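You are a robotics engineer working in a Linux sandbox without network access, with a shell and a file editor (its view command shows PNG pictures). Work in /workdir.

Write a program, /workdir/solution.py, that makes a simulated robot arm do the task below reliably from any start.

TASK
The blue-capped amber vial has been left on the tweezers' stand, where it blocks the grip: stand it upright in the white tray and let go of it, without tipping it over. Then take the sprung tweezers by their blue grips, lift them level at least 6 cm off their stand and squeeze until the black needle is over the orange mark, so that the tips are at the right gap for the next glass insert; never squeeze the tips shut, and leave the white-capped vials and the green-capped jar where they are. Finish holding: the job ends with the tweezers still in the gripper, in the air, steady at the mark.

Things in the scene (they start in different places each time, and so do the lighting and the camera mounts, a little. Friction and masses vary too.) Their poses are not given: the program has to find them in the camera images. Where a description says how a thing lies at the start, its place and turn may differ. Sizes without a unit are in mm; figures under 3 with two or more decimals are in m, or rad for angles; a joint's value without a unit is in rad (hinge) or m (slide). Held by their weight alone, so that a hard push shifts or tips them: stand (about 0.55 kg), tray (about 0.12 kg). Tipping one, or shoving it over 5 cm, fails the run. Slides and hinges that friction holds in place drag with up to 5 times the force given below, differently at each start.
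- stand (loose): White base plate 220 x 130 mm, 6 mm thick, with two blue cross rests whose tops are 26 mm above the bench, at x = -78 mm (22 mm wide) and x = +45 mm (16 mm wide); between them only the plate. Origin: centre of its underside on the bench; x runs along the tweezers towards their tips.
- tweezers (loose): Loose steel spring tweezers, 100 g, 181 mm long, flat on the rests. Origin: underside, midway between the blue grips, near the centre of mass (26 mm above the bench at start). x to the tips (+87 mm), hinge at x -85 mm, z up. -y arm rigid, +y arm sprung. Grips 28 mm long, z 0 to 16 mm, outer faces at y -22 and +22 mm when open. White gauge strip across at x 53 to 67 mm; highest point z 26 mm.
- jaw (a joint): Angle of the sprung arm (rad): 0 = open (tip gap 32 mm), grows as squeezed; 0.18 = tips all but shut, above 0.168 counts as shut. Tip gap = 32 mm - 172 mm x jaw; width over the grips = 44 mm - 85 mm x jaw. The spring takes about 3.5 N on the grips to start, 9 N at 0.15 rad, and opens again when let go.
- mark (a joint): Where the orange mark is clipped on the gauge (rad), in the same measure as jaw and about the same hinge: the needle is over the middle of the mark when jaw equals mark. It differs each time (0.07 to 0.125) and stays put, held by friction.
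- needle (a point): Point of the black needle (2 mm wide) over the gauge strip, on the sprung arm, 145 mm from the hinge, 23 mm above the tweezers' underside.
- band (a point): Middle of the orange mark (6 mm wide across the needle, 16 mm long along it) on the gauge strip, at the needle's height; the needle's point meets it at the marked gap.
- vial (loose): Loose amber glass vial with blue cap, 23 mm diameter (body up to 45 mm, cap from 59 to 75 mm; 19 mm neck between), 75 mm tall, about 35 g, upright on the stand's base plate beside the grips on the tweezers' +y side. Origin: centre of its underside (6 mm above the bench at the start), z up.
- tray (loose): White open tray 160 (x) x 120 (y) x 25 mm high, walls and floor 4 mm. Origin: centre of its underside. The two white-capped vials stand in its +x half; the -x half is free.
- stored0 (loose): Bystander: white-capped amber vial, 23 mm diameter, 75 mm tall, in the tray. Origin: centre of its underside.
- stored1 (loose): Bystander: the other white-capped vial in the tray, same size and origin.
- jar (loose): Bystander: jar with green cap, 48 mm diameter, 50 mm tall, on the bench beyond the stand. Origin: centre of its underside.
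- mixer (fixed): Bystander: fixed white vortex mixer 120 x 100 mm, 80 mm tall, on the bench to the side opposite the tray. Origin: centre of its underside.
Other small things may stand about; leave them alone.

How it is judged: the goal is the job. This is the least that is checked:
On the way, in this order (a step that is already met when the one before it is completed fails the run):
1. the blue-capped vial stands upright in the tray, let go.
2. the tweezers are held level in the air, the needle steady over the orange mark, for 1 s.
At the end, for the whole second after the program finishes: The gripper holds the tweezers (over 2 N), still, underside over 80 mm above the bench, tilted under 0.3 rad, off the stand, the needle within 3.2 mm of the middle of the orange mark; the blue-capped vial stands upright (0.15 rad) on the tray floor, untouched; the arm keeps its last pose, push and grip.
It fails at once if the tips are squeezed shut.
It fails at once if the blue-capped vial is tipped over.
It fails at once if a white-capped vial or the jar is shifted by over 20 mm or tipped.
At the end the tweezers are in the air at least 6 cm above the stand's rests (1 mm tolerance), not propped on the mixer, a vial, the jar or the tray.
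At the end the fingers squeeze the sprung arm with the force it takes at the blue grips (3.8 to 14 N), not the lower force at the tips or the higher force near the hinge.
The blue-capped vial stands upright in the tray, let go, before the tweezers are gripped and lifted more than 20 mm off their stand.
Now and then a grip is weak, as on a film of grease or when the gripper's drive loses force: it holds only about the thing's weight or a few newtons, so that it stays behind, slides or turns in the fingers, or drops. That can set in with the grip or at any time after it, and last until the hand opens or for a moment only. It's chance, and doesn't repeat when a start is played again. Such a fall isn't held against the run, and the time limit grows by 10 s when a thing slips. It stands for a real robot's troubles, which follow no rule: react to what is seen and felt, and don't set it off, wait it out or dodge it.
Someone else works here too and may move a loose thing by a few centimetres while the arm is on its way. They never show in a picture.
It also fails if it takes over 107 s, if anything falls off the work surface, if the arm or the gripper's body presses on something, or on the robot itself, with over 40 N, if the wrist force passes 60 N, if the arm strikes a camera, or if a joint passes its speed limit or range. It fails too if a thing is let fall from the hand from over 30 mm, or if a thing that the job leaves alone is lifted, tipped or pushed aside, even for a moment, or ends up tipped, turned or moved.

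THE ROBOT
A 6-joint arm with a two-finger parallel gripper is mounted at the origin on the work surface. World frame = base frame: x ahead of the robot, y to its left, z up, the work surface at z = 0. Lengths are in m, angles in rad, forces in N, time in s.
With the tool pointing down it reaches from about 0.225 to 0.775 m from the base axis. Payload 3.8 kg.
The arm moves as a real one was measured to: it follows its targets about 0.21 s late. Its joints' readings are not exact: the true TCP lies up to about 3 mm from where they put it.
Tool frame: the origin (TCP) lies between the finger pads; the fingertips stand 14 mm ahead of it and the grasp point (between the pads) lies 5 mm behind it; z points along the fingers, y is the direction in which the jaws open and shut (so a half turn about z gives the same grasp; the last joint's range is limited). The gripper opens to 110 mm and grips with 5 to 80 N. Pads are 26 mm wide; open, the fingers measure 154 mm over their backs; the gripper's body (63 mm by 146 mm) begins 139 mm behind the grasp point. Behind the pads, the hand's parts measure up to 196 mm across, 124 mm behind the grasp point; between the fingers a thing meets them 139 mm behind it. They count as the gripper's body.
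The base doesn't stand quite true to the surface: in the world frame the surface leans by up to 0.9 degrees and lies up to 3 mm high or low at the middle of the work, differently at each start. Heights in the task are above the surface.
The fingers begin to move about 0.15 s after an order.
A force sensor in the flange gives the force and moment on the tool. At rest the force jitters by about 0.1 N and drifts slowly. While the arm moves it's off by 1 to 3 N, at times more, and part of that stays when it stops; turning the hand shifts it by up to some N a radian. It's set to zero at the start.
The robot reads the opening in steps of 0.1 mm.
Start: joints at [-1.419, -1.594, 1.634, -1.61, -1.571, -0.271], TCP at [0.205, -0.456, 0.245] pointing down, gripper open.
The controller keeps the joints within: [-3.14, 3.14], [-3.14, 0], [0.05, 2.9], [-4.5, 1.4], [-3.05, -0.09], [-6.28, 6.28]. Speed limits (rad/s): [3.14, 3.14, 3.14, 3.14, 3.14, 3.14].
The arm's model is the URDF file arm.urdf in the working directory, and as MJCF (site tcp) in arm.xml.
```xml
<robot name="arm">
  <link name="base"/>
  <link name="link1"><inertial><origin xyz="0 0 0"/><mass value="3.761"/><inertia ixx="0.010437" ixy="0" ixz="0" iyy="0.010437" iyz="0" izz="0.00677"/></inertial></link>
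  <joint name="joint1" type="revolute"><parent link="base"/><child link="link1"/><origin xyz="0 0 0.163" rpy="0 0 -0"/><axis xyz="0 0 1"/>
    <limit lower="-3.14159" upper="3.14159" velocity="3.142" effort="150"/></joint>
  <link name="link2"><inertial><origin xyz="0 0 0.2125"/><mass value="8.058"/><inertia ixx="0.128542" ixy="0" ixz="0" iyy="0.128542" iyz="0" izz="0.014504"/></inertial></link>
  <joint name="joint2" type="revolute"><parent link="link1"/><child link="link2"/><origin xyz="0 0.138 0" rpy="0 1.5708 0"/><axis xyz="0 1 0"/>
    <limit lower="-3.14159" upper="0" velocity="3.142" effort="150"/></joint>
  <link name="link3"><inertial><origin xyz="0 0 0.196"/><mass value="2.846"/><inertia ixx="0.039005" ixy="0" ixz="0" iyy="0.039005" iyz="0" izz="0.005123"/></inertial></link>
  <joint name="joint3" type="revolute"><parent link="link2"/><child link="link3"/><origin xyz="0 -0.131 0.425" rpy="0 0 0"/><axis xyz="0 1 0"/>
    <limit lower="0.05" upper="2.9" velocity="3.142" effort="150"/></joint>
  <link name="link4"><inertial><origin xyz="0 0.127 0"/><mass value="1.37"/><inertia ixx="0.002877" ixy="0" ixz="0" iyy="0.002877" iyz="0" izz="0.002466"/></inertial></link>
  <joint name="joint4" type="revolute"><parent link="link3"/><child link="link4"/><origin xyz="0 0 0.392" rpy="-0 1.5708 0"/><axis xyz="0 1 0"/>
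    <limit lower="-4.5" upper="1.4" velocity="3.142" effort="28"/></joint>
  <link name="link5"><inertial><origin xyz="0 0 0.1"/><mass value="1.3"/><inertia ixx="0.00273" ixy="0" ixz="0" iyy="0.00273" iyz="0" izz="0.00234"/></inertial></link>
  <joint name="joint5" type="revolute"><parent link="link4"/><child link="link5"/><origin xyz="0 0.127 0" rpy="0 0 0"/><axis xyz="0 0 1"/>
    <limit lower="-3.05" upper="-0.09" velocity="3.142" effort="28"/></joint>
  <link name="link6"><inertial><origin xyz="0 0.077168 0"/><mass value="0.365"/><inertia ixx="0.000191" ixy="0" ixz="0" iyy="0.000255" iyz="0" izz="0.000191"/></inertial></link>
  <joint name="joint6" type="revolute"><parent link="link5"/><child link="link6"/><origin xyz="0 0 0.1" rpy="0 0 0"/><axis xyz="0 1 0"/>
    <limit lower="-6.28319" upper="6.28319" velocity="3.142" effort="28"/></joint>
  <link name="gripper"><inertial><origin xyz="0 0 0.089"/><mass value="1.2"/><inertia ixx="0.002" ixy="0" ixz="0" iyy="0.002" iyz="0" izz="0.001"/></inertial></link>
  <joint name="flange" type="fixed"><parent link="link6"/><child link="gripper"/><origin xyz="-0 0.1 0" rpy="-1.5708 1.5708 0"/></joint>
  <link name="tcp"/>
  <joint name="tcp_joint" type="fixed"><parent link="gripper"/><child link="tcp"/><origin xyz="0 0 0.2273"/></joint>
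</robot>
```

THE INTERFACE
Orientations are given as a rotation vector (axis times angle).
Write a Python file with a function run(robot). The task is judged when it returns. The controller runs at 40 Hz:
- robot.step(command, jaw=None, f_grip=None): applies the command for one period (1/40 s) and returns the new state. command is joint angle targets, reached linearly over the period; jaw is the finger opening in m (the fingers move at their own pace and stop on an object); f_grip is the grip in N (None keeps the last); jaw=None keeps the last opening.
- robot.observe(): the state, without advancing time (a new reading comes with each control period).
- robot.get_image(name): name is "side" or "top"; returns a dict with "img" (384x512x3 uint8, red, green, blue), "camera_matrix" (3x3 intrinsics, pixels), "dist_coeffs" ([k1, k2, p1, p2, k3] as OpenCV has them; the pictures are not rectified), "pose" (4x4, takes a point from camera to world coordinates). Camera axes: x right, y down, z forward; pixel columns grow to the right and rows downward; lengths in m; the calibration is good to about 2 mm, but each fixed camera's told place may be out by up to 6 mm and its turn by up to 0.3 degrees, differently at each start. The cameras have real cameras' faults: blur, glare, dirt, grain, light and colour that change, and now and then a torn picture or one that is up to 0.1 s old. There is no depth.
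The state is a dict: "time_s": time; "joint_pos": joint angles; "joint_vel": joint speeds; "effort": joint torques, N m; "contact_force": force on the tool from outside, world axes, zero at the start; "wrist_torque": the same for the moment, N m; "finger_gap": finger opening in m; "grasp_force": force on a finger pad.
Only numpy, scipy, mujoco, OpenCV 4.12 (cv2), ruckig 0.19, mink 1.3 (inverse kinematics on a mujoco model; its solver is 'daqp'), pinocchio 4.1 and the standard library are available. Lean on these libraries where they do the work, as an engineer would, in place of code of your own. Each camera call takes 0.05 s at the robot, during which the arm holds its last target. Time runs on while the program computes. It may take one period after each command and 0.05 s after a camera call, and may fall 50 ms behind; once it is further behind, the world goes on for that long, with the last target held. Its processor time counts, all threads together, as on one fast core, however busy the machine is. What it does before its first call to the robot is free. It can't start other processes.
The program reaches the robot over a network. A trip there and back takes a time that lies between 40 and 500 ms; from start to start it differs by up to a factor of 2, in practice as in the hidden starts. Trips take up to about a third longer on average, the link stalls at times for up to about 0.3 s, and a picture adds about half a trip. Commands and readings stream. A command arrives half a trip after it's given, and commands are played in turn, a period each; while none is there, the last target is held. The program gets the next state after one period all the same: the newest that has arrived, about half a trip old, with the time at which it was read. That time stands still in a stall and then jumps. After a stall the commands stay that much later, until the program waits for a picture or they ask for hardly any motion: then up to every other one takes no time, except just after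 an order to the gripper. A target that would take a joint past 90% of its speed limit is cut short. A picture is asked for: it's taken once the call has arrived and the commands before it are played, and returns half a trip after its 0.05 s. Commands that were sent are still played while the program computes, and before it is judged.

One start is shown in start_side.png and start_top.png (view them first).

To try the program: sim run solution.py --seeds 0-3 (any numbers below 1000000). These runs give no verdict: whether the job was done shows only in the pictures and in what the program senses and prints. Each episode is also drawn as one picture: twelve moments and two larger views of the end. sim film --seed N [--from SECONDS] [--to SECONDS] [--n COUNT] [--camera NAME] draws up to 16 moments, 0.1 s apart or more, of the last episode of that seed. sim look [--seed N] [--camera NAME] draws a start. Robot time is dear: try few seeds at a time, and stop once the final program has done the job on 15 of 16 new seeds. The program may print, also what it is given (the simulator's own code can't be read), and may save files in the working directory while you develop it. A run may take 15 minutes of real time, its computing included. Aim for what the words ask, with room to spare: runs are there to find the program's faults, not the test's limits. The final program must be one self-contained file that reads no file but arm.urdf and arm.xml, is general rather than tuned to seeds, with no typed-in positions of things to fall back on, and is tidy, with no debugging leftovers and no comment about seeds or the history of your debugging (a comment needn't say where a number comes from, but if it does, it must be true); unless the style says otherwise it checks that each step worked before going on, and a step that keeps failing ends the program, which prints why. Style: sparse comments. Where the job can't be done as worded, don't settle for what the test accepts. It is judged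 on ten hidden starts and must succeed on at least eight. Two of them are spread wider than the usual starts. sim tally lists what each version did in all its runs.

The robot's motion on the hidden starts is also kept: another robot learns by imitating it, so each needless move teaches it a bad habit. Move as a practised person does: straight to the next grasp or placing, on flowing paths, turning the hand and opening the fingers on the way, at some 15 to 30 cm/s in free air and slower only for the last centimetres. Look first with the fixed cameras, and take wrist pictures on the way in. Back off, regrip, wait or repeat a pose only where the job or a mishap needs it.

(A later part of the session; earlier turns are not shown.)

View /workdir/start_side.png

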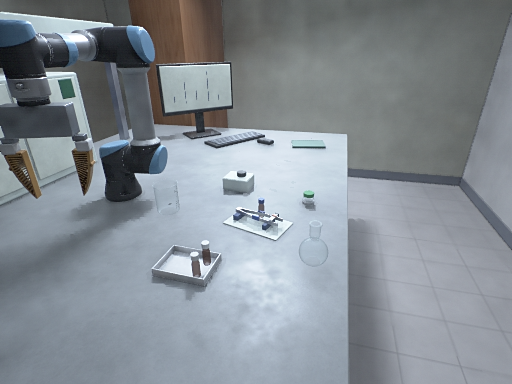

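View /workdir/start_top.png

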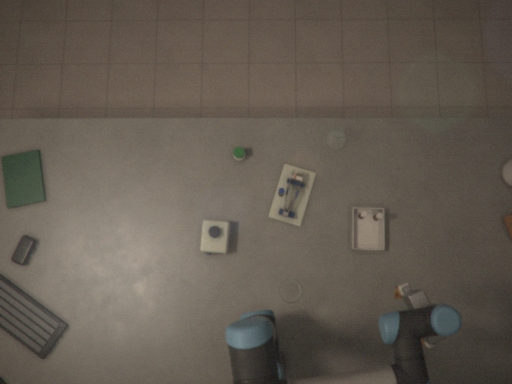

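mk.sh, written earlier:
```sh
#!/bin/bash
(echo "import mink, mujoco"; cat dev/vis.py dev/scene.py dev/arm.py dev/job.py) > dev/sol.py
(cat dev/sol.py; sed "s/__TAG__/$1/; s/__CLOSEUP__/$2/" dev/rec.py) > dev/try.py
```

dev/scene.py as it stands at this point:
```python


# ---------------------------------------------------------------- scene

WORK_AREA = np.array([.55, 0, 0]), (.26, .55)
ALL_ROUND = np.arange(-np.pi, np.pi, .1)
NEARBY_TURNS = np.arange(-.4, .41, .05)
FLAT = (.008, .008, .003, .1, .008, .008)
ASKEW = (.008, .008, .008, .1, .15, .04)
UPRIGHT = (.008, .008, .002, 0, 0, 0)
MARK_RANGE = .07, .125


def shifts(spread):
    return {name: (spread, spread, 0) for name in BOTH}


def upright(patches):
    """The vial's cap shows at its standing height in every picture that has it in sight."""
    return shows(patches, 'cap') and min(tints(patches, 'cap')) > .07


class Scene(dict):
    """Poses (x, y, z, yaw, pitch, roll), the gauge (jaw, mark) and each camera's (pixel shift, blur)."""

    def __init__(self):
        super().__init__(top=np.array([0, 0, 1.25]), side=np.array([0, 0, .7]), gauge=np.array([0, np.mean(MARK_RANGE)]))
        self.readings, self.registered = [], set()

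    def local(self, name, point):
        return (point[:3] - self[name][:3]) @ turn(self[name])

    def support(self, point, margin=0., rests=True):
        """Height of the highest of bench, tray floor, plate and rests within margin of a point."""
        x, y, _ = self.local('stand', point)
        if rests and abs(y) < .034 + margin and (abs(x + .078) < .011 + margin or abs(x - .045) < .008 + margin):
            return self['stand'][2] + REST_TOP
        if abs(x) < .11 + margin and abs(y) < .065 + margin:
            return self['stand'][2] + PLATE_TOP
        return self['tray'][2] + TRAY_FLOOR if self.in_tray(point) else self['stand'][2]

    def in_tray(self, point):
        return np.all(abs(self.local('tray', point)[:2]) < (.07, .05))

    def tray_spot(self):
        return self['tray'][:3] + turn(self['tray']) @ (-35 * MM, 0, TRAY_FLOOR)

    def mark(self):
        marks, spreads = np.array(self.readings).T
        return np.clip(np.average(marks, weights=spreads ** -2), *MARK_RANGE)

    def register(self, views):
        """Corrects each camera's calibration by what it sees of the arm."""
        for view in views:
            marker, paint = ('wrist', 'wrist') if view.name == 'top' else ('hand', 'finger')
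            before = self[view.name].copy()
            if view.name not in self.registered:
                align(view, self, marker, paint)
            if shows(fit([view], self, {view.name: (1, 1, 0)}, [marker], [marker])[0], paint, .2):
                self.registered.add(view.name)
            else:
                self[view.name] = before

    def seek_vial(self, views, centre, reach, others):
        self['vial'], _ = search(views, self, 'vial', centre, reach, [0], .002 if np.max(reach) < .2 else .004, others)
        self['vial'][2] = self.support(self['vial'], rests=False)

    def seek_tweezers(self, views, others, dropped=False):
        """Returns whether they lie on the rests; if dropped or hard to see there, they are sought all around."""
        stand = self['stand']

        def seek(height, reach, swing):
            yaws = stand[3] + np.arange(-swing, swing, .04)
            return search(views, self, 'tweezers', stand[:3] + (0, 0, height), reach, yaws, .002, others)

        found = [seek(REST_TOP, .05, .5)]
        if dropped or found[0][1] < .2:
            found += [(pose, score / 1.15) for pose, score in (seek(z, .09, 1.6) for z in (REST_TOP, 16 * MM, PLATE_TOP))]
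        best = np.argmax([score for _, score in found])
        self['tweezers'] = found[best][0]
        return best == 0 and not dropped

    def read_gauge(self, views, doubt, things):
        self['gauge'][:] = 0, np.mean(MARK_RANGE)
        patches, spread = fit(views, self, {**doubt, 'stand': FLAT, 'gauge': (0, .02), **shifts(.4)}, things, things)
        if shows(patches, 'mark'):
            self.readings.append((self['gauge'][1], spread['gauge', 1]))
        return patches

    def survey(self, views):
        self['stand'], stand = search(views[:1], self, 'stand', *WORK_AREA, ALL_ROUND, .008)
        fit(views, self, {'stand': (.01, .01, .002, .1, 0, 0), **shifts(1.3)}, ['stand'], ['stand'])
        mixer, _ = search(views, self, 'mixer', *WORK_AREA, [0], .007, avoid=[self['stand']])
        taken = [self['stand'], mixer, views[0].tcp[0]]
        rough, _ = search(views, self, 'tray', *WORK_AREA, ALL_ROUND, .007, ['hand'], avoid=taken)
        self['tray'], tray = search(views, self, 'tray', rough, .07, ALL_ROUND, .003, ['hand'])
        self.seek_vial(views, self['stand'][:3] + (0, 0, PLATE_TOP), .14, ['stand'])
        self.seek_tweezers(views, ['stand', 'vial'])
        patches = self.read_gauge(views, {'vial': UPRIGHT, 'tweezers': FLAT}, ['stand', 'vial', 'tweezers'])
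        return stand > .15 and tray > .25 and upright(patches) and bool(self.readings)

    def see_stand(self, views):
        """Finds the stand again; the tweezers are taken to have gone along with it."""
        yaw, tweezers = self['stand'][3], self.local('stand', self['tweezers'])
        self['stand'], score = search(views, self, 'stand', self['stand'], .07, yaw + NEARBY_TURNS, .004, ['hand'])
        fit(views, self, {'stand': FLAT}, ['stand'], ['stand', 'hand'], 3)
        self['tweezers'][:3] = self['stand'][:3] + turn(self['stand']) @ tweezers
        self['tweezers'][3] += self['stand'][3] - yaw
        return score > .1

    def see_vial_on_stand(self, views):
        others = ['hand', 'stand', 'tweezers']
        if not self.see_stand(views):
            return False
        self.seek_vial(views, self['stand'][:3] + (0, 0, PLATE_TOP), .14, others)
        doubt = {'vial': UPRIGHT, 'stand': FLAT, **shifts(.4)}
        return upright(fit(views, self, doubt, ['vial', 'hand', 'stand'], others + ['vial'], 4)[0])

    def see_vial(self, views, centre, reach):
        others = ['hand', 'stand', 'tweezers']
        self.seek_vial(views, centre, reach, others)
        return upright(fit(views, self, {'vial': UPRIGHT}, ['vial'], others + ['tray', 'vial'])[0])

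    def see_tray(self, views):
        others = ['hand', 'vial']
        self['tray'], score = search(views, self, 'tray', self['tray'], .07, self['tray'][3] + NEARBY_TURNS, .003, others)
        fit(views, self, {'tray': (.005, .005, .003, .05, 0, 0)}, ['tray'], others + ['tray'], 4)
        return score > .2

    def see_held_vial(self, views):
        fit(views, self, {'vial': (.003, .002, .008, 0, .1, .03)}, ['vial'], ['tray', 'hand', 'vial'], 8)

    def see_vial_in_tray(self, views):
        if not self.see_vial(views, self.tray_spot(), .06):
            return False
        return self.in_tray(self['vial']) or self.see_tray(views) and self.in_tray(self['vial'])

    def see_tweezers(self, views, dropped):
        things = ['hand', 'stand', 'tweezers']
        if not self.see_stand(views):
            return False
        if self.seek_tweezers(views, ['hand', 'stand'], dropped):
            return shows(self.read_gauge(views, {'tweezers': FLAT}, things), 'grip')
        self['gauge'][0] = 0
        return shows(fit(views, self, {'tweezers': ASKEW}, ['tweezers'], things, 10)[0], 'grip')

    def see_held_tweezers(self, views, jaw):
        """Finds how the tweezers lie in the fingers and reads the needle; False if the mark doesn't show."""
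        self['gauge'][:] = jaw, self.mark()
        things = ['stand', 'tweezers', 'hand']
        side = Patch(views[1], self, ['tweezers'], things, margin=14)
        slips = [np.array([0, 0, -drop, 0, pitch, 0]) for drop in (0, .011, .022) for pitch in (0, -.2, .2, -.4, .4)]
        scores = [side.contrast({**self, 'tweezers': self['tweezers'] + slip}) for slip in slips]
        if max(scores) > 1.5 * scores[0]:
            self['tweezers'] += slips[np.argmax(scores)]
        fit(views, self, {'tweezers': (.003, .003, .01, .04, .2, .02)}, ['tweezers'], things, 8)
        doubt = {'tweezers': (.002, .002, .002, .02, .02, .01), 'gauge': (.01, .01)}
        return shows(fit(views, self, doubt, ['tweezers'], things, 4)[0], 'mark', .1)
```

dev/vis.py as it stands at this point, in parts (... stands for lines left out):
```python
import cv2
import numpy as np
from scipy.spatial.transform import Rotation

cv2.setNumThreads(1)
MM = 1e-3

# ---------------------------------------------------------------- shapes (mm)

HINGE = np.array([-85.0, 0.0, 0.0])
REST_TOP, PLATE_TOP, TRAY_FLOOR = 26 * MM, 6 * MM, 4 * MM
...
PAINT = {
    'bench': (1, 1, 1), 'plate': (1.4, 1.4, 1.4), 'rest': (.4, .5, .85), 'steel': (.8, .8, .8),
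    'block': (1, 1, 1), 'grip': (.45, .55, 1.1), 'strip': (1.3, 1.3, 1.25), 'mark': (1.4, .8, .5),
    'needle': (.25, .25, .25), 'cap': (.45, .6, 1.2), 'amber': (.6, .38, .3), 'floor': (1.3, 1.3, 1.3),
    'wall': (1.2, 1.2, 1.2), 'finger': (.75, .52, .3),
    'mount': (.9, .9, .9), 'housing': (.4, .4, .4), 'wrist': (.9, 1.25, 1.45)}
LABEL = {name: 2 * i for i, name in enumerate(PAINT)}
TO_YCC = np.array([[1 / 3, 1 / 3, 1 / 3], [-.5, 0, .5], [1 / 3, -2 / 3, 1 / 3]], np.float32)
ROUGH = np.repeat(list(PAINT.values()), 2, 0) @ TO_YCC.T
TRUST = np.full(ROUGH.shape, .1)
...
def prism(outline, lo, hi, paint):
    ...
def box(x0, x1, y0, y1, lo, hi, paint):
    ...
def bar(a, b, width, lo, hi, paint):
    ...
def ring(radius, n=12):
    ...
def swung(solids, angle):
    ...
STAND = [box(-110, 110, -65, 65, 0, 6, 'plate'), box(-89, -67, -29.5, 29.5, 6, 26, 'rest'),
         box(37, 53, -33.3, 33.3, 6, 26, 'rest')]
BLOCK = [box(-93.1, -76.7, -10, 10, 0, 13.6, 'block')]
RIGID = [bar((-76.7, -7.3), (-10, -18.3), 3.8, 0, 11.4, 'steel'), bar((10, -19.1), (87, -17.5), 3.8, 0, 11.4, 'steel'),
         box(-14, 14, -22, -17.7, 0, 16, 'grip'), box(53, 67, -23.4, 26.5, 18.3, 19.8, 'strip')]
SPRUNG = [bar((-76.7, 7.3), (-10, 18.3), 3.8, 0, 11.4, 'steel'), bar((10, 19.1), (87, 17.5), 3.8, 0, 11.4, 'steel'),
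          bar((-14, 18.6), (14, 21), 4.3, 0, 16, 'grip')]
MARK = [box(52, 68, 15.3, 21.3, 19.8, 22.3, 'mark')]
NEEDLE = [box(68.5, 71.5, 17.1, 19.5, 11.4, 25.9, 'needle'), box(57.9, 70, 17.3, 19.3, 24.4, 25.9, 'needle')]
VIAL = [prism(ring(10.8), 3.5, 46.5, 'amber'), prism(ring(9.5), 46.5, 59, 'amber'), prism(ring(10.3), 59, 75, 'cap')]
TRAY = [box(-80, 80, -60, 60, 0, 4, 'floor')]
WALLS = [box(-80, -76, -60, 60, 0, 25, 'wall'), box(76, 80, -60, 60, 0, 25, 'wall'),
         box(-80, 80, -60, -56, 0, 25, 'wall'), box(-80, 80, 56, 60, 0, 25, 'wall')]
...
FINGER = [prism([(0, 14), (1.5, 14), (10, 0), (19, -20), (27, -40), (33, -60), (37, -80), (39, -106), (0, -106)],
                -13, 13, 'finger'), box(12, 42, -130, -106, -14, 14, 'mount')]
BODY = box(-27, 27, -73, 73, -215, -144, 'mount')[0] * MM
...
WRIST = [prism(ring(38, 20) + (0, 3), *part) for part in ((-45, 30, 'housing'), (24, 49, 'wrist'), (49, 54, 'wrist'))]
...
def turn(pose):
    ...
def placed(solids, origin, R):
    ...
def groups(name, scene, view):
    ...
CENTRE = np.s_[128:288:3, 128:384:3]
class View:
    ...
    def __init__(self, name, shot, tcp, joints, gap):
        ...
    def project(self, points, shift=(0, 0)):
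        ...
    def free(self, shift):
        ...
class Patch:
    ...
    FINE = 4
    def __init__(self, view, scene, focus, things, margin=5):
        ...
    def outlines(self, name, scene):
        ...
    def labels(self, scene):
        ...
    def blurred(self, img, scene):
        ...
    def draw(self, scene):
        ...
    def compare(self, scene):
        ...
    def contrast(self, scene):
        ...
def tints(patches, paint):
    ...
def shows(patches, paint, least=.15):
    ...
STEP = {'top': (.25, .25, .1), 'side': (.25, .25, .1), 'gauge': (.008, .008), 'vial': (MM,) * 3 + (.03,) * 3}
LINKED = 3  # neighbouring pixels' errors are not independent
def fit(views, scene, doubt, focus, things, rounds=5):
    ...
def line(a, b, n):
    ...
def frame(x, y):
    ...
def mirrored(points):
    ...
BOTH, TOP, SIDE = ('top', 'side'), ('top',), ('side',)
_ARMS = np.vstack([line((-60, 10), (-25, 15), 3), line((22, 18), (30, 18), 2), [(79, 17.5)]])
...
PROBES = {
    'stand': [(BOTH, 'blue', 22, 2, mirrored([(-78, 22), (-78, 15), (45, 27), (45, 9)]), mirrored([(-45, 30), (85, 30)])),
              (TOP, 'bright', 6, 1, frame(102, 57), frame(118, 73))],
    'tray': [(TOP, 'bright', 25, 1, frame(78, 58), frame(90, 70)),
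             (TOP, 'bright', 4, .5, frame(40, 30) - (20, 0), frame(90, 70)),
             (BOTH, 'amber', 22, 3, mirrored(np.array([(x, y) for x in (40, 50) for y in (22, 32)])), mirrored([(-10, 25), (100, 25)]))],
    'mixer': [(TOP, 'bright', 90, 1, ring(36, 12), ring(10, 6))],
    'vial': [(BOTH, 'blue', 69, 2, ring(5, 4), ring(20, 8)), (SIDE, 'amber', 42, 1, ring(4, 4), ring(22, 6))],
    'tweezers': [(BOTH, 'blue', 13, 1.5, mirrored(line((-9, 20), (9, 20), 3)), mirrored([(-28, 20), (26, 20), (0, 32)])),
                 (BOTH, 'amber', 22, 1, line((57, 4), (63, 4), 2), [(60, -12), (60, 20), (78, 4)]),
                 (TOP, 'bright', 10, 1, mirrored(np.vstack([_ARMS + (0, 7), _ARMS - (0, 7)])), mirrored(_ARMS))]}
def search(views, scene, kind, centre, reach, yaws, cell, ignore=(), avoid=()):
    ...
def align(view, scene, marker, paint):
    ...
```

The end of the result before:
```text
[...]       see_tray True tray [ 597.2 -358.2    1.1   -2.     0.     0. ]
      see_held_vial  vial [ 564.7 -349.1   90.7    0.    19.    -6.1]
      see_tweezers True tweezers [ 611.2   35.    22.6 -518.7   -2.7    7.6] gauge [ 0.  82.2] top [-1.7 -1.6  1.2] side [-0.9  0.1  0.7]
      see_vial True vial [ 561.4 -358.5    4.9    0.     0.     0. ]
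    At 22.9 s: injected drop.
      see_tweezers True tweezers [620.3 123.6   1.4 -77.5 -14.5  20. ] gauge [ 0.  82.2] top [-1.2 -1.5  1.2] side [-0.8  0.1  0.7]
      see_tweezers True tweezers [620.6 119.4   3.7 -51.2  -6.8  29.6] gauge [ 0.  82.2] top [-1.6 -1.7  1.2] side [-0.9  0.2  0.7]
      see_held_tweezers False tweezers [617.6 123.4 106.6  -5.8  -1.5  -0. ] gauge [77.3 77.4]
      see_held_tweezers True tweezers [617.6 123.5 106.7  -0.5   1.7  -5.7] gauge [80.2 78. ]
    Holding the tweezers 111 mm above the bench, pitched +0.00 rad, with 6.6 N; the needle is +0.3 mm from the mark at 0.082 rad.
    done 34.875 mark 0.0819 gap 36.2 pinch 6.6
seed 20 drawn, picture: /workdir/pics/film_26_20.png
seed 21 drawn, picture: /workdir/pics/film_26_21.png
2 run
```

View /workdir/pics/film_26_20.png

```bash
cd /workdir; python - <<'E'
s=open('dev/scene.py').read()
s=s.replace(" and upright(patches) and bool(self.readings)"," and upright(patches)")
s=s.replace("""    def survey(self, views):
""","""    def survey(self, views):
        self.readings.clear()
""")
s=s.replace("""            return shows(self.read_gauge(views, {'tweezers': FLAT}, things), 'grip')
        self['gauge'][0] = 0
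        return shows(fit(views, self, {'tweezers': ASKEW}, ['tweezers'], things, 10)[0], 'grip')
""","""            patches = self.read_gauge(views, {'tweezers': FLAT}, things)
        else:
            self['gauge'][0] = 0
            patches, _ = fit(views, self, {'tweezers': ASKEW}, ['tweezers'], things, 10)
        return shows(patches, 'grip') and len(self.readings) > 0
""")
open('dev/scene.py','w').write(s)
s=open('dev/vis.py').read()
s=s.replace("import cv2\nimport numpy as np\n","import cv2\nimport mink\nimport mujoco\nimport numpy as np\n")
s='''"""Stands the blue-capped vial in the tray, then holds the tweezers squeezed to the orange mark.

Things are located by fitting drawings of them to both cameras' pictures. The cameras are registered on the
arm itself just above each grasp, which removes their calibration error.
"""
'''+s
open('dev/vis.py','w').write(s)
s=open('dev/mk.sh').read().replace('echo "import mink, mujoco"; ',''); open('dev/mk.sh','w').write(s)
E
dev/mk.sh h False; cp dev/sol.py solution.py; cat solution.py; awk 'length>120' solution.py | wc -l
```

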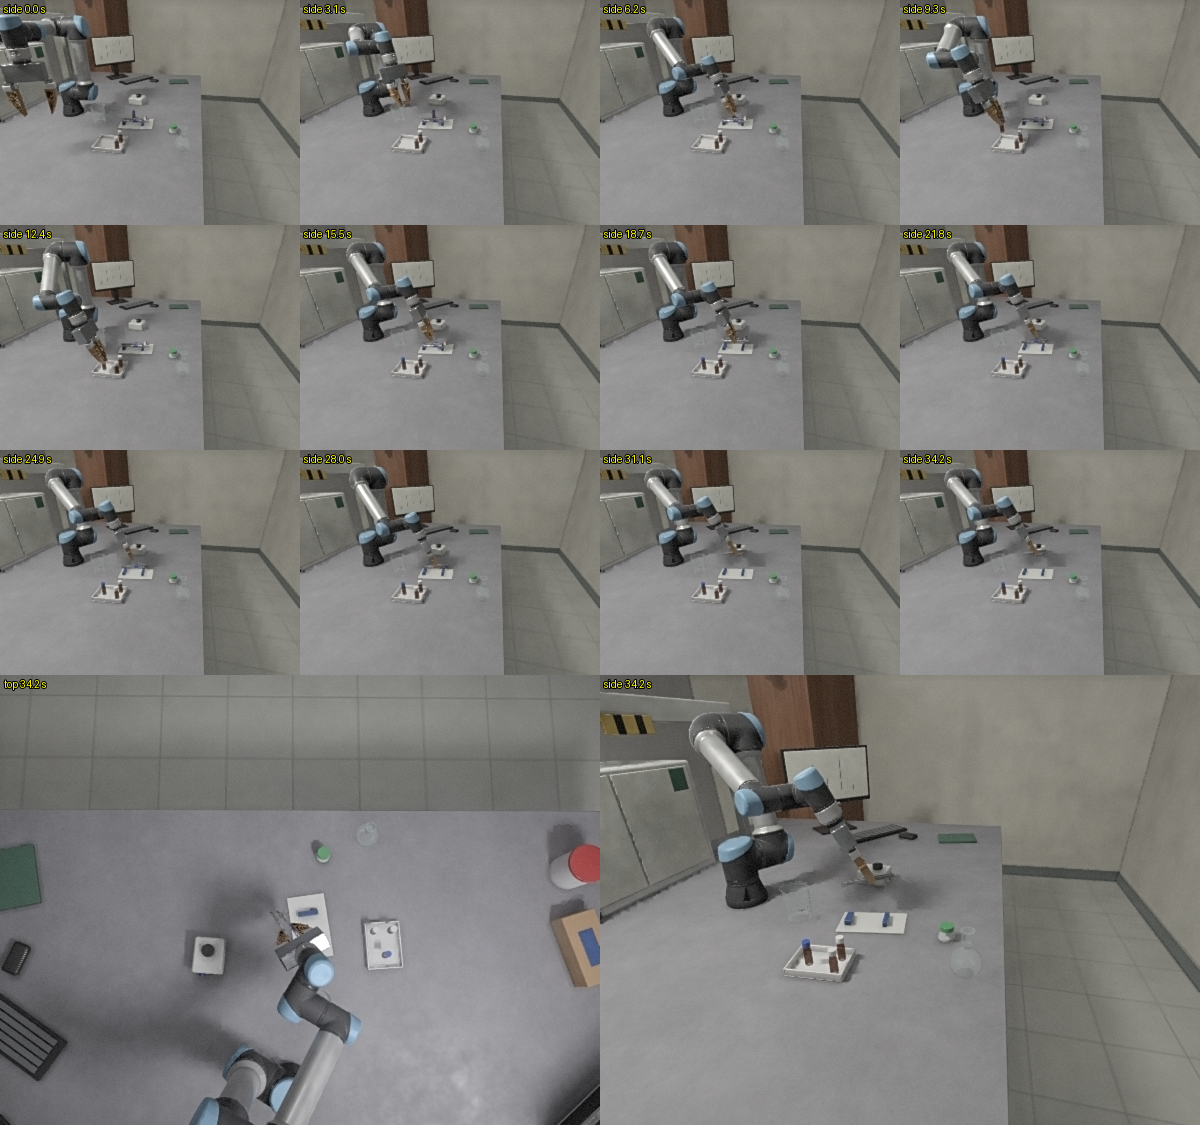

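```text
"""Stands the blue-capped vial in the tray, then holds the tweezers squeezed to the orange mark.

Things are located by fitting drawings of them to both cameras' pictures. The cameras are registered on the
arm itself just above each grasp, which removes their calibration error.
"""
import cv2
import mink
import mujoco
import numpy as np
from scipy.spatial.transform import Rotation

cv2.setNumThreads(1)
MM = 1e-3

# ---------------------------------------------------------------- shapes (mm)

HINGE = np.array([-85.0, 0.0, 0.0])
REST_TOP, PLATE_TOP, TRAY_FLOOR = 26 * MM, 6 * MM, 4 * MM

# Rough colours, the bench being 1; each picture's own colours are fitted.
PAINT = {
    'bench': (1, 1, 1), 'plate': (1.4, 1.4, 1.4), 'rest': (.4, .5, .85), 'steel': (.8, .8, .8),
    'block': (1, 1, 1), 'grip': (.45, .55, 1.1), 'strip': (1.3, 1.3, 1.25), 'mark': (1.4, .8, .5),
    'needle': (.25, .25, .25), 'cap': (.45, .6, 1.2), 'amber': (.6, .38, .3), 'floor': (1.3, 1.3, 1.3),
    'wall': (1.2, 1.2, 1.2), 'finger': (.75, .52, .3),
    'mount': (.9, .9, .9), 'housing': (.4, .4, .4), 'wrist': (.9, 1.25, 1.45)}
LABEL = {name: 2 * i for i, name in enumerate(PAINT)}
TO_YCC = np.array([[1 / 3, 1 / 3, 1 / 3], [-.5, 0, .5], [1 / 3, -2 / 3, 1 / 3]], np.float32)
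ROUGH = np.repeat(list(PAINT.values()), 2, 0) @ TO_YCC.T
TRUST = np.full(ROUGH.shape, .1)
for _grey in ('steel', 'needle'):
    TRUST[LABEL[_grey]:LABEL[_grey] + 2, 1:] = 10


def prism(outline, lo, hi, paint):
    return np.array([(*p, z) for z in (lo, hi) for p in outline], float), LABEL[paint]


def box(x0, x1, y0, y1, lo, hi, paint):
    return prism([(x0, y0), (x1, y0), (x1, y1), (x0, y1)], lo, hi, paint)


def bar(a, b, width, lo, hi, paint):
    a, b = np.array(a, float), np.array(b, float)
    n = (b - a)[::-1] * (-1, 1) * width / 2 / np.linalg.norm(b - a)
    return prism([a - n, b - n, b + n, a + n], lo, hi, paint)


def ring(radius, n=12):
    a = np.arange(n) * 2 * np.pi / n
    return radius * np.c_[np.cos(a), np.sin(a)]


def swung(solids, angle):
    c, s = np.cos(angle), np.sin(angle)
    return [((v - HINGE) @ [[c, -s, 0], [s, c, 0], [0, 0, 1]] + HINGE, k) for v, k in solids]


STAND = [box(-110, 110, -65, 65, 0, 6, 'plate'), box(-89, -67, -29.5, 29.5, 6, 26, 'rest'),
         box(37, 53, -33.3, 33.3, 6, 26, 'rest')]
BLOCK = [box(-93.1, -76.7, -10, 10, 0, 13.6, 'block')]
RIGID = [bar((-76.7, -7.3), (-10, -18.3), 3.8, 0, 11.4, 'steel'), bar((10, -19.1), (87, -17.5), 3.8, 0, 11.4, 'steel'),
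         box(-14, 14, -22, -17.7, 0, 16, 'grip'), box(53, 67, -23.4, 26.5, 18.3, 19.8, 'strip')]
SPRUNG = [bar((-76.7, 7.3), (-10, 18.3), 3.8, 0, 11.4, 'steel'), bar((10, 19.1), (87, 17.5), 3.8, 0, 11.4, 'steel'),
          bar((-14, 18.6), (14, 21), 4.3, 0, 16, 'grip')]
MARK = [box(52, 68, 15.3, 21.3, 19.8, 22.3, 'mark')]
NEEDLE = [box(68.5, 71.5, 17.1, 19.5, 11.4, 25.9, 'needle'), box(57.9, 70, 17.3, 19.3, 24.4, 25.9, 'needle')]
VIAL = [prism(ring(10.8), 3.5, 46.5, 'amber'), prism(ring(9.5), 46.5, 59, 'amber'), prism(ring(10.3), 59, 75, 'cap')]
TRAY = [box(-80, 80, -60, 60, 0, 4, 'floor')]
WALLS = [box(-80, -76, -60, 60, 0, 25, 'wall'), box(76, 80, -60, 60, 0, 25, 'wall'),
         box(-80, 80, -60, -56, 0, 25, 'wall'), box(-80, 80, 56, 60, 0, 25, 'wall')]
# A finger's axes: out from the pad, along the finger, across the pad.
FINGER = [prism([(0, 14), (1.5, 14), (10, 0), (19, -20), (27, -40), (33, -60), (37, -80), (39, -106), (0, -106)],
                -13, 13, 'finger'), box(12, 42, -130, -106, -14, 14, 'mount')]
BODY = box(-27, 27, -73, 73, -215, -144, 'mount')[0] * MM
# The last wrist housing and its blue cap, which is bevelled and cut at a slant.
WRIST = [prism(ring(38, 20) + (0, 3), *part) for part in ((-45, 30, 'housing'), (24, 49, 'wrist'), (49, 54, 'wrist'))]
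WRIST[1][0][:20, 2] -= ring(17, 20)[:, 0]
WRIST[2][0][20:, :2] = ring(33, 20) + (0, 3)


def turn(pose):
    return Rotation.from_euler('ZYX', pose[3:6]).as_matrix()


def placed(solids, origin, R):
    return [(v @ (R.T * MM) + origin, k) for v, k in solids]


def groups(name, scene, view):
    """A thing as (point that gives the drawing order, solids) pairs; None is drawn first."""
    if name == 'hand':
        p, R = view.tcp
        pads = [(p + s * R[:, 1] * view.gap / 2, np.c_[s * R[:, 1], R[:, 2], R[:, 0]]) for s in (-1, 1)]
        return [(o - 10 * MM * R[:, 2], placed(FINGER, o, axes)) for o, axes in pads]
    if name == 'wrist':
        return [(view.wrist[0], placed(WRIST, *view.wrist))]
    p, R = scene[name][:3], turn(scene[name])
    if name == 'stand':
        return [(None, placed(STAND, p, R))]
    if name == 'tray':
        return [(None, placed(TRAY, p, R))] + [(w[0].mean(0), [w]) for w in placed(WALLS, p, R)]
    if name == 'tweezers':
        jaw, mark = scene['gauge']
        parts = BLOCK + swung(SPRUNG, jaw) + RIGID + swung(MARK, mark) + swung(NEEDLE, jaw)
        return [(p + 8 * MM * R[:, 2], placed(parts, p, R))]
    return [(p + 45 * MM * R[:, 2], placed(VIAL, p, R))]


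# ---------------------------------------------------------------- pictures

CENTRE = np.s_[128:288:3, 128:384:3]


class View:
    """One picture, white-balanced, with the arm's pose when it was taken."""

    def __init__(self, name, shot, tcp, joints, gap):
        self.name, self.tcp, self.gap = name, tcp, gap
        x, axis = joints, tcp[1][:, 2]
        out = (x[6] - x[5]) / np.linalg.norm(x[6] - x[5])
        self.wrist = x[6].copy(), np.c_[out, np.cross(out, axis), -axis]
        links = [(x[2], x[3] + x[2] - x[1], .06), (x[3], x[4], .06), (x[4], x[5], .055), (x[5], x[6], .055),
                 (x[6] - .02 * axis, x[7] - .035 * axis, .047)]
        self.K, self.dist = np.array(shot['camera_matrix']), np.array(shot['dist_coeffs'])
        pose = np.array(shot['pose'])
        self.R, self.eye = pose[:3, :3], pose[:3, 3]
        rgb = shot['img'].astype(np.float32)
        h, w = rgb.shape[:2]
        grey = np.median(rgb[CENTRE], (0, 1)).astype(np.float32) + 1
        rgb = np.minimum(rgb / grey, 255 / grey.max())
        self.img = cv2.GaussianBlur(cv2.transform(rgb, TO_YCC), (0, 0), .6)
        hidden = np.zeros((h, w), np.uint8)
        cv2.fillConvexPoly(hidden, cv2.convexHull(self.project(BODY @ tcp[1].T + tcp[0]).round().astype(np.int32)), 1)
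        for a, b, radius in links:
            ends = self.project(np.array([a, b])).round().astype(int).tolist()
            depth = min((a - self.eye) @ self.R[:, 2], (b - self.eye) @ self.R[:, 2])
            cv2.line(hidden, *ends, 1, int(2 * radius * self.K[0, 0] / depth))
        self.hidden = hidden
        light = cv2.blur(self.img[..., 0], (21, 21)) + .05
        tint = self.img[..., 1] / light
        self.cues = {'bright': np.clip(self.img[..., 0] / light - 1, -.3, .3),
                     'blue': np.clip(tint, -.02, .15), 'amber': np.clip(-tint, -.02, .15)}

    def project(self, points, shift=(0, 0)):
        c = (points - self.eye) @ self.R
        xy = c[..., :2] / c[..., 2:]
        x, y = xy[..., :1], xy[..., 1:]
        k1, k2, p1, p2, k3 = self.dist
        r2 = x * x + y * y
        xy = xy * (1 + r2 * (k1 + r2 * (k2 + r2 * k3)) + 2 * (p1 * y + p2 * x)) + r2 * (p2, p1)
        return xy * self.K[[0, 1], [0, 1]] + self.K[:2, 2] + shift

    def free(self, shift):
        moved = cv2.warpAffine(self.hidden, np.float32([[1, 0, shift[0]], [0, 1, shift[1]]]), self.hidden.shape[::-1])
        return 1 - cv2.dilate(moved, np.ones((3, 3), np.uint8)).astype(np.float32)


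class Patch:
    """The part of a view around some things, compared with a drawing of them."""
    FINE = 4

    def __init__(self, view, scene, focus, things, margin=5):
        self.view, self.things = view, things
        shift = scene[view.name][:2]
        uv = view.project(np.vstack([v for n in focus for _, g in groups(n, scene, view) for v, _ in g]), shift)
        limit = view.img.shape[1::-1]
        self.lo = np.clip(uv.min(0) - margin, 0, np.subtract(limit, 8)).astype(int)
        hi = np.clip(uv.max(0) + margin + 1, self.lo + 8, limit).astype(int)
        window = np.s_[self.lo[1]:hi[1], self.lo[0]:hi[0]]
        self.img, self.free = view.img[window], view.free(shift)[window]
        if 'wrist' in focus:
            self.free = np.ones_like(self.free)
        self.size = tuple((hi - self.lo).tolist())
        self.cache = {}
        self.weight = self.free.copy()
        self.gain = np.ones_like(self.free)

    def outlines(self, name, scene):
        key = (name, *scene[self.view.name][:2], *scene.get(name, ()), *(scene['gauge'] if name == 'tweezers' else ()))
        if key not in self.cache:
            self.cache[key] = out = []
            for anchor, solids in groups(name, scene, self.view):
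                points = np.vstack([v for v, _ in solids])
                uv = self.view.project(points, scene[self.view.name][:2])
                uv = (((uv - self.lo + .5) * self.FINE - .5) * 16).round().astype(np.int32)
                polygons, i = [], 0
                for v, label in solids:
                    n = len(v) // 2
                    far_end = (v[n] - v[0]) @ (self.view.eye - v[0]) > 0
                    polygons += [(cv2.convexHull(uv[i:i + 2 * n]), label + 1),
                                 (uv[i + n:i + 2 * n] if far_end else uv[i:i + n], label)]
                    i += 2 * n
                out.append((np.inf if anchor is None else np.linalg.norm(anchor - self.view.eye), polygons))
        return self.cache[key]

    def labels(self, scene):
        canvas = np.zeros((self.size[1] * self.FINE, self.size[0] * self.FINE), np.uint8)
        for _, polygons in sorted((g for n in self.things for g in self.outlines(n, scene)), key=lambda g: -g[0]):
            for polygon, label in polygons:
                cv2.fillConvexPoly(canvas, polygon, label, cv2.LINE_8, 4)
        return canvas

    def blurred(self, img, scene):
        return cv2.GaussianBlur(img, (9, 9), max(scene[self.view.name][2], .4))

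    def draw(self, scene):
        fine = cv2.LUT(cv2.merge([self.labels(scene)] * 3), self.table)
        return self.blurred(cv2.resize(fine, self.size, interpolation=cv2.INTER_AREA), scene)

    def compare(self, scene):
        """Fits colours and shading; returns the residual and its weights."""
        labels, (w, h), n = self.labels(scene), self.size, len(ROUGH)
        pixel = np.arange(h * self.FINE)[:, None] // self.FINE * w + np.arange(w * self.FINE) // self.FINE
        used = np.flatnonzero(np.bincount(labels.ravel(), minlength=n) + (np.arange(n) == 0))
        index = np.zeros(n, int)
        index[used] = np.arange(len(used))
        cover = np.bincount((pixel * len(used) + index[labels]).ravel(), minlength=h * w * len(used))
        cover = self.blurred(cover.reshape(h, w, -1).astype(np.float32) / self.FINE ** 2, scene).reshape(h, w, -1)
        near = cv2.dilate((cover[..., 0] < .9).astype(np.uint8), np.ones((5, 5), np.uint8)) * self.free
        A = cover.reshape(h * w, -1)
        for _ in range(2):
            weight = self.weight * near
            seen = self.img / self.gain[..., None]
            Aw = A.T * weight.ravel()
            normal, sums = Aw @ A, Aw @ seen.reshape(-1, 3) + (TRUST * ROUGH)[used]
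            colours = np.array([np.linalg.solve(normal + np.diag(TRUST[used, c]), sums[:, c]) for c in range(3)]).T
            drawn = (A @ colours).reshape(h, w, 3).astype(np.float32)
            light = [cv2.GaussianBlur(self.weight * a[..., 0], (0, 0), 4) + 1e-3 for a in (self.img, drawn)]
            self.gain = np.clip(light[0] / light[1], .3, 2)
            residual = self.img / self.gain[..., None] - drawn
            spread = np.sqrt(np.tensordot(weight, residual ** 2, 2) / (weight.sum() + 1)) + .003
            self.weight = (self.free / (1 + ((residual / spread) ** 2).sum(2) / 25)).astype(np.float32)
        self.table = np.zeros((256, 1, 3), np.float32)
        self.table[used, 0] = colours
        self.area = np.zeros(n)
        self.area[used] = A.T @ self.free.ravel()
        return residual, np.sqrt(self.weight * near)[..., None] / spread

    def contrast(self, scene):
        """How much the tweezers' parts, drawn at the scene's pose, stand out from what is around them."""
        self.weight, self.gain = self.free.copy(), np.ones_like(self.free)
        self.compare(scene)
        faces = [LABEL[paint] + i for paint in ('steel', 'block', 'strip', 'mark') for i in (0, 1)]
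        area = self.area[faces]
        return area ** 3 / (area + 3) ** 2 @ ((self.table[faces, 0] - self.table[0, 0]) ** 2 @ (1, 9, 0))


def tints(patches, paint):
    """How strongly a paint shows its colour in each patch where it is in sight (about 0.5 if it is there)."""
    faces = slice(LABEL[paint], LABEL[paint] + 2)
    return [p.area[faces] @ p.table[faces, 0, 1] / (p.area[faces].sum() + 3) / ROUGH[faces][0, 1]
            for p in patches if p.area[faces].sum() > 3]


def shows(patches, paint, least=.15):
    return max(tints(patches, paint), default=0) > least


STEP = {'top': (.25, .25, .1), 'side': (.25, .25, .1), 'gauge': (.008, .008), 'vial': (MM,) * 3 + (.03,) * 3}
LINKED = 3  # neighbouring pixels' errors are not independent


def fit(views, scene, doubt, focus, things, rounds=5):
    """Refines the scene's entries named in doubt (prior spreads; 0 is fixed). Returns patches and spreads."""
    patches = [Patch(v, scene, focus, things) for v in views]
    free = [(name, i) for name, spreads in doubt.items() for i, s in enumerate(spreads) if s]
    prior = np.array([doubt[name][i] for name, i in free])
    steps = np.array([STEP.get(name, (MM,) * 3 + (.015,) * 3)[i] for name, i in free])
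    moved = np.zeros(len(free))
    slopes = {}
    for count in range(rounds):
        H, g = np.diag(prior ** -2.), -moved / prior ** 2
        for patch in patches:
            residual, weight = patch.compare(scene)
            if count % 2 == 0:
                slopes[patch] = np.zeros((len(free), residual.size), np.float32)
                for row, (name, i), step in zip(slopes[patch], free, steps):
                    if name in ('top', 'side') and name != patch.view.name:
                        continue
                    nudge = np.eye(len(scene[name]))[i] * step
                    more, less = (patch.draw({**scene, name: scene[name] + d}) for d in (nudge, -nudge))
                    row[:] = (more - less).ravel() / (2 * step)
            weight = (weight / LINKED).ravel()
            J = slopes[patch] * weight
            H += J @ J.T
            g += J @ (residual.ravel() * weight)
        change = np.clip(np.linalg.solve(H, g), -4 * steps, 4 * steps)
        moved += change
        for (name, i), d in zip(free, change):
            scene[name][i] += d
        if np.all(abs(change) < .15 * steps):
            break
    return patches, dict(zip(free, np.sqrt(np.diag(np.linalg.inv(H)))))


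# ---------------------------------------------------------------- coarse search

def line(a, b, n):
    return np.linspace(a, b, n)


def frame(x, y):
    return np.vstack([line((-.8 * x, s * y), (.8 * x, s * y), 5) for s in (-1, 1)]
< truncated lines 305-534 >
...s) > 1.5 * scores[0]:
            self['tweezers'] += slips[np.argmax(scores)]
        fit(views, self, {'tweezers': (.003, .003, .01, .04, .2, .02)}, ['tweezers'], things, 8)
        doubt = {'tweezers': (.002, .002, .002, .02, .02, .01), 'gauge': (.01, .01)}
        return shows(fit(views, self, doubt, ['tweezers'], things, 4)[0], 'mark', .1)


# ---------------------------------------------------------------- arm

DT, SETTLE = 1 / 40, .35
FREE_AIR, NEAR, CREEP = .28, .10, .005
GRASP_POINT = np.array([0, 0, -5 * MM])
GRIP_FORCE = 15
UP = np.array([0, 0, 1., 0, 0])


def along(pose):
    """Direction of the fingers for a hand pose (x, y, z, heading, lean), as a change of that pose."""
    heading, lean = pose[3:]
    return np.array([np.sin(lean) * np.cos(heading), np.sin(lean) * np.sin(heading), -np.cos(lean), 0, 0])


def at_height(pose, z):
    return np.r_[pose[:2], z, pose[3:]]


class Arm:
    def __init__(self, robot):
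        self.model = mujoco.MjModel.from_xml_path('arm.xml')
        self.data = mujoco.MjData(self.model)
        self.ik = mink.Configuration(self.model)
        self.task = mink.FrameTask('tcp', 'site', position_cost=1, orientation_cost=.3)
        self.limits = [mink.ConfigurationLimit(self.model)]
        self.robot, self.state = robot, robot.observe()
        self.ik.update(np.array(self.state['joint_pos']))
        R = self.tcp()[1]
        self.pose = np.r_[self.grasp_point(), np.arctan2(-R[1, 0], -R[0, 0]), 0]
        self.jaw, self.exposure = self.gap, {}

    @property
    def gap(self):
        return self.state['finger_gap']

    @property
    def pinch(self):
        return self.state['grasp_force']

    @property
    def push(self):
        return self.state['contact_force'][2]

    def tcp(self):
        self.data.qpos[:] = self.state['joint_pos']
        mujoco.mj_kinematics(self.model, self.data)
        return self.data.site_xpos[0].copy(), self.data.site_xmat[0].reshape(3, 3).copy()

    def grasp_point(self):
        p, R = self.tcp()
        return p + R @ GRASP_POINT

    def step(self, pose=None, jaw=None):
        if pose is not None:
            R = Rotation.from_euler('ZY', [pose[3], np.pi - pose[4]]).as_matrix()
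            self.task.set_target(mink.SE3.from_rotation_and_translation(mink.SO3.from_matrix(R), pose[:3] - R @ GRASP_POINT))
            for _ in range(2):
                self.ik.integrate_inplace(mink.solve_ik(self.ik, [self.task], 1, 'daqp', 1e-5, limits=self.limits), 1)
            self.pose = np.array(pose)
        if jaw == self.jaw:
            jaw = None
        self.jaw = self.jaw if jaw is None else jaw
        self.state = self.robot.step(self.ik.q, jaw, GRIP_FORCE)

    def wait(self, seconds, until=None):
        for _ in range(round(seconds / DT)):
            if until and until():
                return True
            self.step()
        return False

    def move(self, *legs, jaw=None, abort=None):
        """Flows through (pose, speed) legs, setting the fingers on the way. False if aborted."""
        poses = np.array([self.pose] + [pose for pose, _ in legs])
        lengths = np.linalg.norm(np.diff(poses, axis=0) * (1, 1, 1, .2, .2), axis=1)
        times = np.r_[0, np.cumsum(lengths / [speed for _, speed in legs] + 1e-6)]
        window = np.hanning(21)[1:-1]
        ticks = np.arange(1 - len(window), times[-1] / DT + len(window)) * DT
        path = np.array([np.interp(ticks, times, column) for column in poses.T]).T
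        i, stop, aborted = len(window), len(path), False
        while i < stop:
            i += 1
            self.step(window @ path[i - len(window):i] / window.sum(), jaw)
            if abort and not aborted and abort():
                path[i:], stop, aborted = path[i - 1], min(stop, i + len(window)), True
        return not aborted

    def fingers(self, gap, speed):
        for jaw in np.linspace(self.jaw, gap, int(abs(gap - self.jaw) / speed / DT) + 2)[1:]:
            self.step(jaw=jaw)

    def fingers_stopped(self, below):
        """Waits until the fingers are reported at rest with a gap under the given one."""
        trail = []

        def stopped():
            trail.append((self.state['time_s'], self.gap))
            before = [gap for time, gap in trail if time < trail[-1][0] - .07]
            return self.gap < below and before and abs(before[-1] - self.gap) < .2 * MM
        return self.wait(1.5, stopped)

    def picture(self, name):
        """Takes a picture, and a second one if the first is washed out for that camera."""
        for _ in range(2):
            shot = self.robot.get_image(name)
            level, usual = np.median(shot['img'][CENTRE]), self.exposure.get(name, 0)
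            self.exposure[name] = min(level, usual or level)
            if level < max(225, 1.1 * usual):
                break
        self.state = self.robot.observe()
        return View(name, shot, self.tcp(), self.data.xpos, self.gap)

    def look(self, settle=SETTLE):
        self.wait(settle)
        return [self.picture(name) for name in BOTH]


# ---------------------------------------------------------------- the job

VIAL_OPENING, TWEEZER_OPENING, TWEEZER_HOLD = 50 * MM, 64 * MM, 39.5 * MM
CAP_HEIGHT = 68 * MM
CARRY_HEIGHT = CAP_HEIGHT + 90 * MM  # the vial's foot clears the stored vials
TRAVEL_HEIGHT, FINGER_DEPTH, HOVER, LIFT = 130 * MM, 23 * MM, 70 * MM, 85 * MM
TRIES = 4


class Failure(Exception):
    pass


def gap_for(jaw):
    """Finger opening for an angle of the sprung arm; the pads give by about 1 mm."""
    return (43 - 85 * jaw) * MM


class Job:
    def __init__(self, robot):
        self.scene = Scene()
        self.arm = Arm(robot)
        self.top_camera = None

    def run(self):
        self.top_camera = self.see('the stand, the vial and the tray', self.scene.survey, settle=0)[0].eye
        self.repeat('stand the vial in the tray', self.move_vial)
        self.repeat('hold the tweezers at the mark', self.hold_tweezers)

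    def repeat(self, what, attempt):
        for count in range(TRIES):
            trouble = attempt(again=count > 0)
            if not trouble:
                return
            print(f'At {self.arm.state["time_s"]:.1f} s: {trouble}.')
        raise Failure(f'could not {what} in {TRIES} tries')

    def see(self, what, find, settle=SETTLE):
        for pause in (settle, 0, 0):
            views = self.arm.look(pause)
            if find(views):
                return views
        raise Failure(f'cannot see {what}')

    def hand_at(self, point, heading):
        """A hand pose that leans back far enough for the top camera to see past the gripper's body."""
        radial = np.arctan2(point[1], point[0])
        heading = radial + (heading - radial + np.pi / 2) % np.pi - np.pi / 2
        sight = point - self.top_camera
        lean = np.arctan2(sight[0] * np.cos(heading) + sight[1] * np.sin(heading), -sight[2])
        return np.r_[point, heading, np.clip(lean + .28, .25, .46)]

    def travel(self, goal, jaw):
        """Goes to a pose, keeping above the things on the bench."""
        start, legs = self.arm.pose, []
        if np.linalg.norm((goal - start)[:2]) > .07:
            high = max(TRAVEL_HEIGHT, goal[2])
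            if start[2] < high - .02:
                start = start + (high - start[2]) / along(start)[2] * along(start)
                legs.append((start, .2))
            height = max(high, goal[2] + .4 * (start[2] - goal[2]))
            legs.append((at_height(goal + .2 * (start - goal), height), FREE_AIR))
        self.arm.move(*legs, (goal, FREE_AIR if legs else .15), jaw=jaw)

    def reach(self, what, grasp, find, opening):
        """Looks from just above a thing, follows it if it has been moved, and lowers the open fingers round it."""
        def located(views):
            self.scene.register(views)
            return find(views)

        for _ in range(TRIES):
            aim = grasp()
            self.travel(aim - HOVER * along(aim), opening)
            self.see(what, located)
            goal = grasp()
            if np.linalg.norm((goal - aim)[:3]) < .025:
                self.arm.move((goal - .045 * along(goal), .15), (goal, NEAR))
                return goal
        raise Failure(f'{what} will not stay in one place')

    def vial_grasp(self):
        return self.hand_at(self.scene['vial'][:3] + (0, 0, CAP_HEIGHT), self.scene['stand'][3])

    def vial_lost(self):
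        return self.arm.gap < 15 * MM

    def move_vial(self, again):
        arm, scene = self.arm, self.scene
        find = scene.see_vial_on_stand
        if again:
            self.see('the vial standing upright', lambda views: scene.see_vial(views, *WORK_AREA))
            if scene.in_tray(scene['vial']):
                return None
            find = lambda views: scene.see_vial(views, scene['vial'], .06)
        grasp = self.reach('the vial', self.vial_grasp, find, VIAL_OPENING)

        arm.fingers(12 * MM, .07)
        arm.fingers_stopped(below=30 * MM)
        if self.vial_lost() or arm.pinch < GRIP_FORCE / 2:
            arm.fingers(VIAL_OPENING, .1)
            self.travel(grasp - HOVER * along(grasp), VIAL_OPENING)
            return 'no firm grip on the vial'

        def located(views):
            scene.register(views)
            scene['vial'] = np.r_[arm.grasp_point() - (0, 0, CAP_HEIGHT), 0, 0, 0]
            found = scene.see_tray(views)
            scene.see_held_vial(views)
            return found

        over = np.r_[scene.tray_spot()[:2], scene['tray'][2] + CARRY_HEIGHT, grasp[3:]]
        if arm.move((at_height(grasp, over[2]), .2), (over, FREE_AIR), abort=self.vial_lost):
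            self.see('the tray', located)
        if self.vial_lost() or not self.set_down():
            arm.move((at_height(arm.pose, over[2]), .2), jaw=VIAL_OPENING)
            return 'the vial slipped out of the fingers'
        return None

    def set_down(self):
        """Lowers the vial until the tray bears it and lets go."""
        arm, scene = self.arm, self.scene
        hang = scene['vial'][:3] - arm.grasp_point()
        hang[2] = hang[2] - 3 * MM if hang[2] < -CAP_HEIGHT - 4 * MM else -CAP_HEIGHT
        place = np.r_[scene.tray_spot() - hang, arm.pose[3:]]
        unloaded, pushes = arm.push, []

        def borne():
            pushes.append(arm.push - unloaded)
            return np.mean(pushes[-3:]) > 3

        def arrived():
            return arm.grasp_point()[2] < place[2] + .03 and np.abs(arm.state['joint_vel']).max() < .03

        if arm.move((at_height(place, arm.pose[2] - .01), .15), (place + .012 * UP, .18), (place - .5 * MM * UP, .05),
                    abort=self.vial_lost):
            arm.wait(1.2, arrived)
        # A slippery grip passes on no force, so the depth is bounded too; the cameras check the vial afterwards.
        while not (borne() or self.vial_lost()) and arm.pose[2] > place[2] - 9 * MM:
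            arm.step(arm.pose - CREEP * DT * UP)
        if self.vial_lost():
            return False
        for pose in np.linspace(arm.pose, at_height(place, arm.grasp_point()[2]), 5)[1:]:
            arm.step(pose)
        arm.fingers(VIAL_OPENING, .1)
        arm.wait(.1)
        return True

    def tweezer_grasp(self):
        pose = self.scene['tweezers']
        R = turn(pose)
        point = pose[:3] + R @ (-1.5 * MM, 0, 12 * MM)
        under = max(self.scene.support(point + R @ (0, y, 0), margin=.014) for y in (-.03, .03))
        point[2] = max(point[2], under + FINGER_DEPTH + 2 * MM)
        return self.hand_at(point, pose[3])

    def tweezers_lost(self):
        return self.arm.pinch < .5

    def squeeze_failing(self):
        return self.arm.gap > TWEEZER_HOLD + 1.5 * MM or self.arm.pinch < 3.8

    def hold_tweezers(self, again):
        arm, scene = self.arm, self.scene

        def find(views):
            return scene.see_tweezers(views, dropped=again) and (again or scene.see_vial_in_tray(views))

        grasp = self.reach('the tweezers, with the vial upright in the tray', self.tweezer_grasp, find, TWEEZER_OPENING)
        arm.fingers(TWEEZER_HOLD, .06)
        arm.fingers_stopped(below=47 * MM)
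        if self.squeeze_failing() or arm.pinch > 9:
            arm.fingers(TWEEZER_OPENING, .08)
            return 'no proper grip on the tweezers'

        lying = scene['tweezers']
        rise = scene['stand'][2] + REST_TOP + LIFT - lying[2]
        held = grasp + (0, 0, rise, 0, lying[4] * np.cos(grasp[3] - lying[3]))
        trouble = 'the tweezers slipped out of the fingers'
        if arm.move((held, .15), abort=self.tweezers_lost):
            # Squeezing draws the rigid arm in towards the middle.
            scene['tweezers'] = np.r_[lying[:3] + (0, 0, rise) + 4 * MM * turn(lying)[:, 1], lying[3] + .03, 0, 0]
            trouble = self.squeeze()
        if trouble:
            if not self.tweezers_lost():
                arm.move((grasp + .015 * UP, .15), (grasp, .06), jaw=TWEEZER_HOLD, abort=self.tweezers_lost)
            arm.fingers(TWEEZER_OPENING, .08)
            scene['tweezers'] = lying
        return trouble

    def squeeze(self):
        """Squeezes to the mark and checks by feel and by eye that the tweezers are steady there."""
        arm, scene = self.arm, self.scene
        height, mark = scene['tweezers'][2], scene.mark()
        jaw = mark

        def giving_way():
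            return self.squeeze_failing() or arm.gap > arm.jaw + 1.2 * MM

        for _ in range(3):
            arm.fingers(gap_for(jaw), .02)
            before = scene['tweezers'].copy()
            views = arm.look()
            if self.squeeze_failing():
                return 'the grip on the tweezers gave way'
            readable = scene.see_held_tweezers(views, jaw)
            if arm.wait(.25, giving_way):
                return 'the grip on the tweezers gave way'
            pose, past = scene['tweezers'], scene['gauge'][0] - scene['gauge'][1]
            if pose[2] < height - 10 * MM or abs(pose[4]) > .18:
                return 'the tweezers slid in the fingers'
            steady = pose[2] > before[2] - 4 * MM and abs(pose[4] - before[4]) < .07
            if readable and steady and abs(past) < .013:
                print(f'Holding the tweezers {(pose[2] - scene["stand"][2]) / MM:.0f} mm above the bench, '
                      f'pitched {pose[4]:+.2f} rad, with {arm.pinch:.1f} N; '
                      f'the needle is {145 * past:+.1f} mm from the mark at {mark:.3f} rad.')
                return None
            if readable and steady:
                jaw = np.clip(jaw - .6 * past, mark - .012, mark + .012)
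        if not steady:
            return 'the tweezers keep creeping in the fingers'
        print(f'Holding the tweezers at the mark as read on the stand ({mark:.3f} rad); the cameras could not confirm it.')
        return None


def run(robot):
    try:
        Job(robot).run()
    except Failure as why:
        print(f'Stopped: {why}.')
9
```

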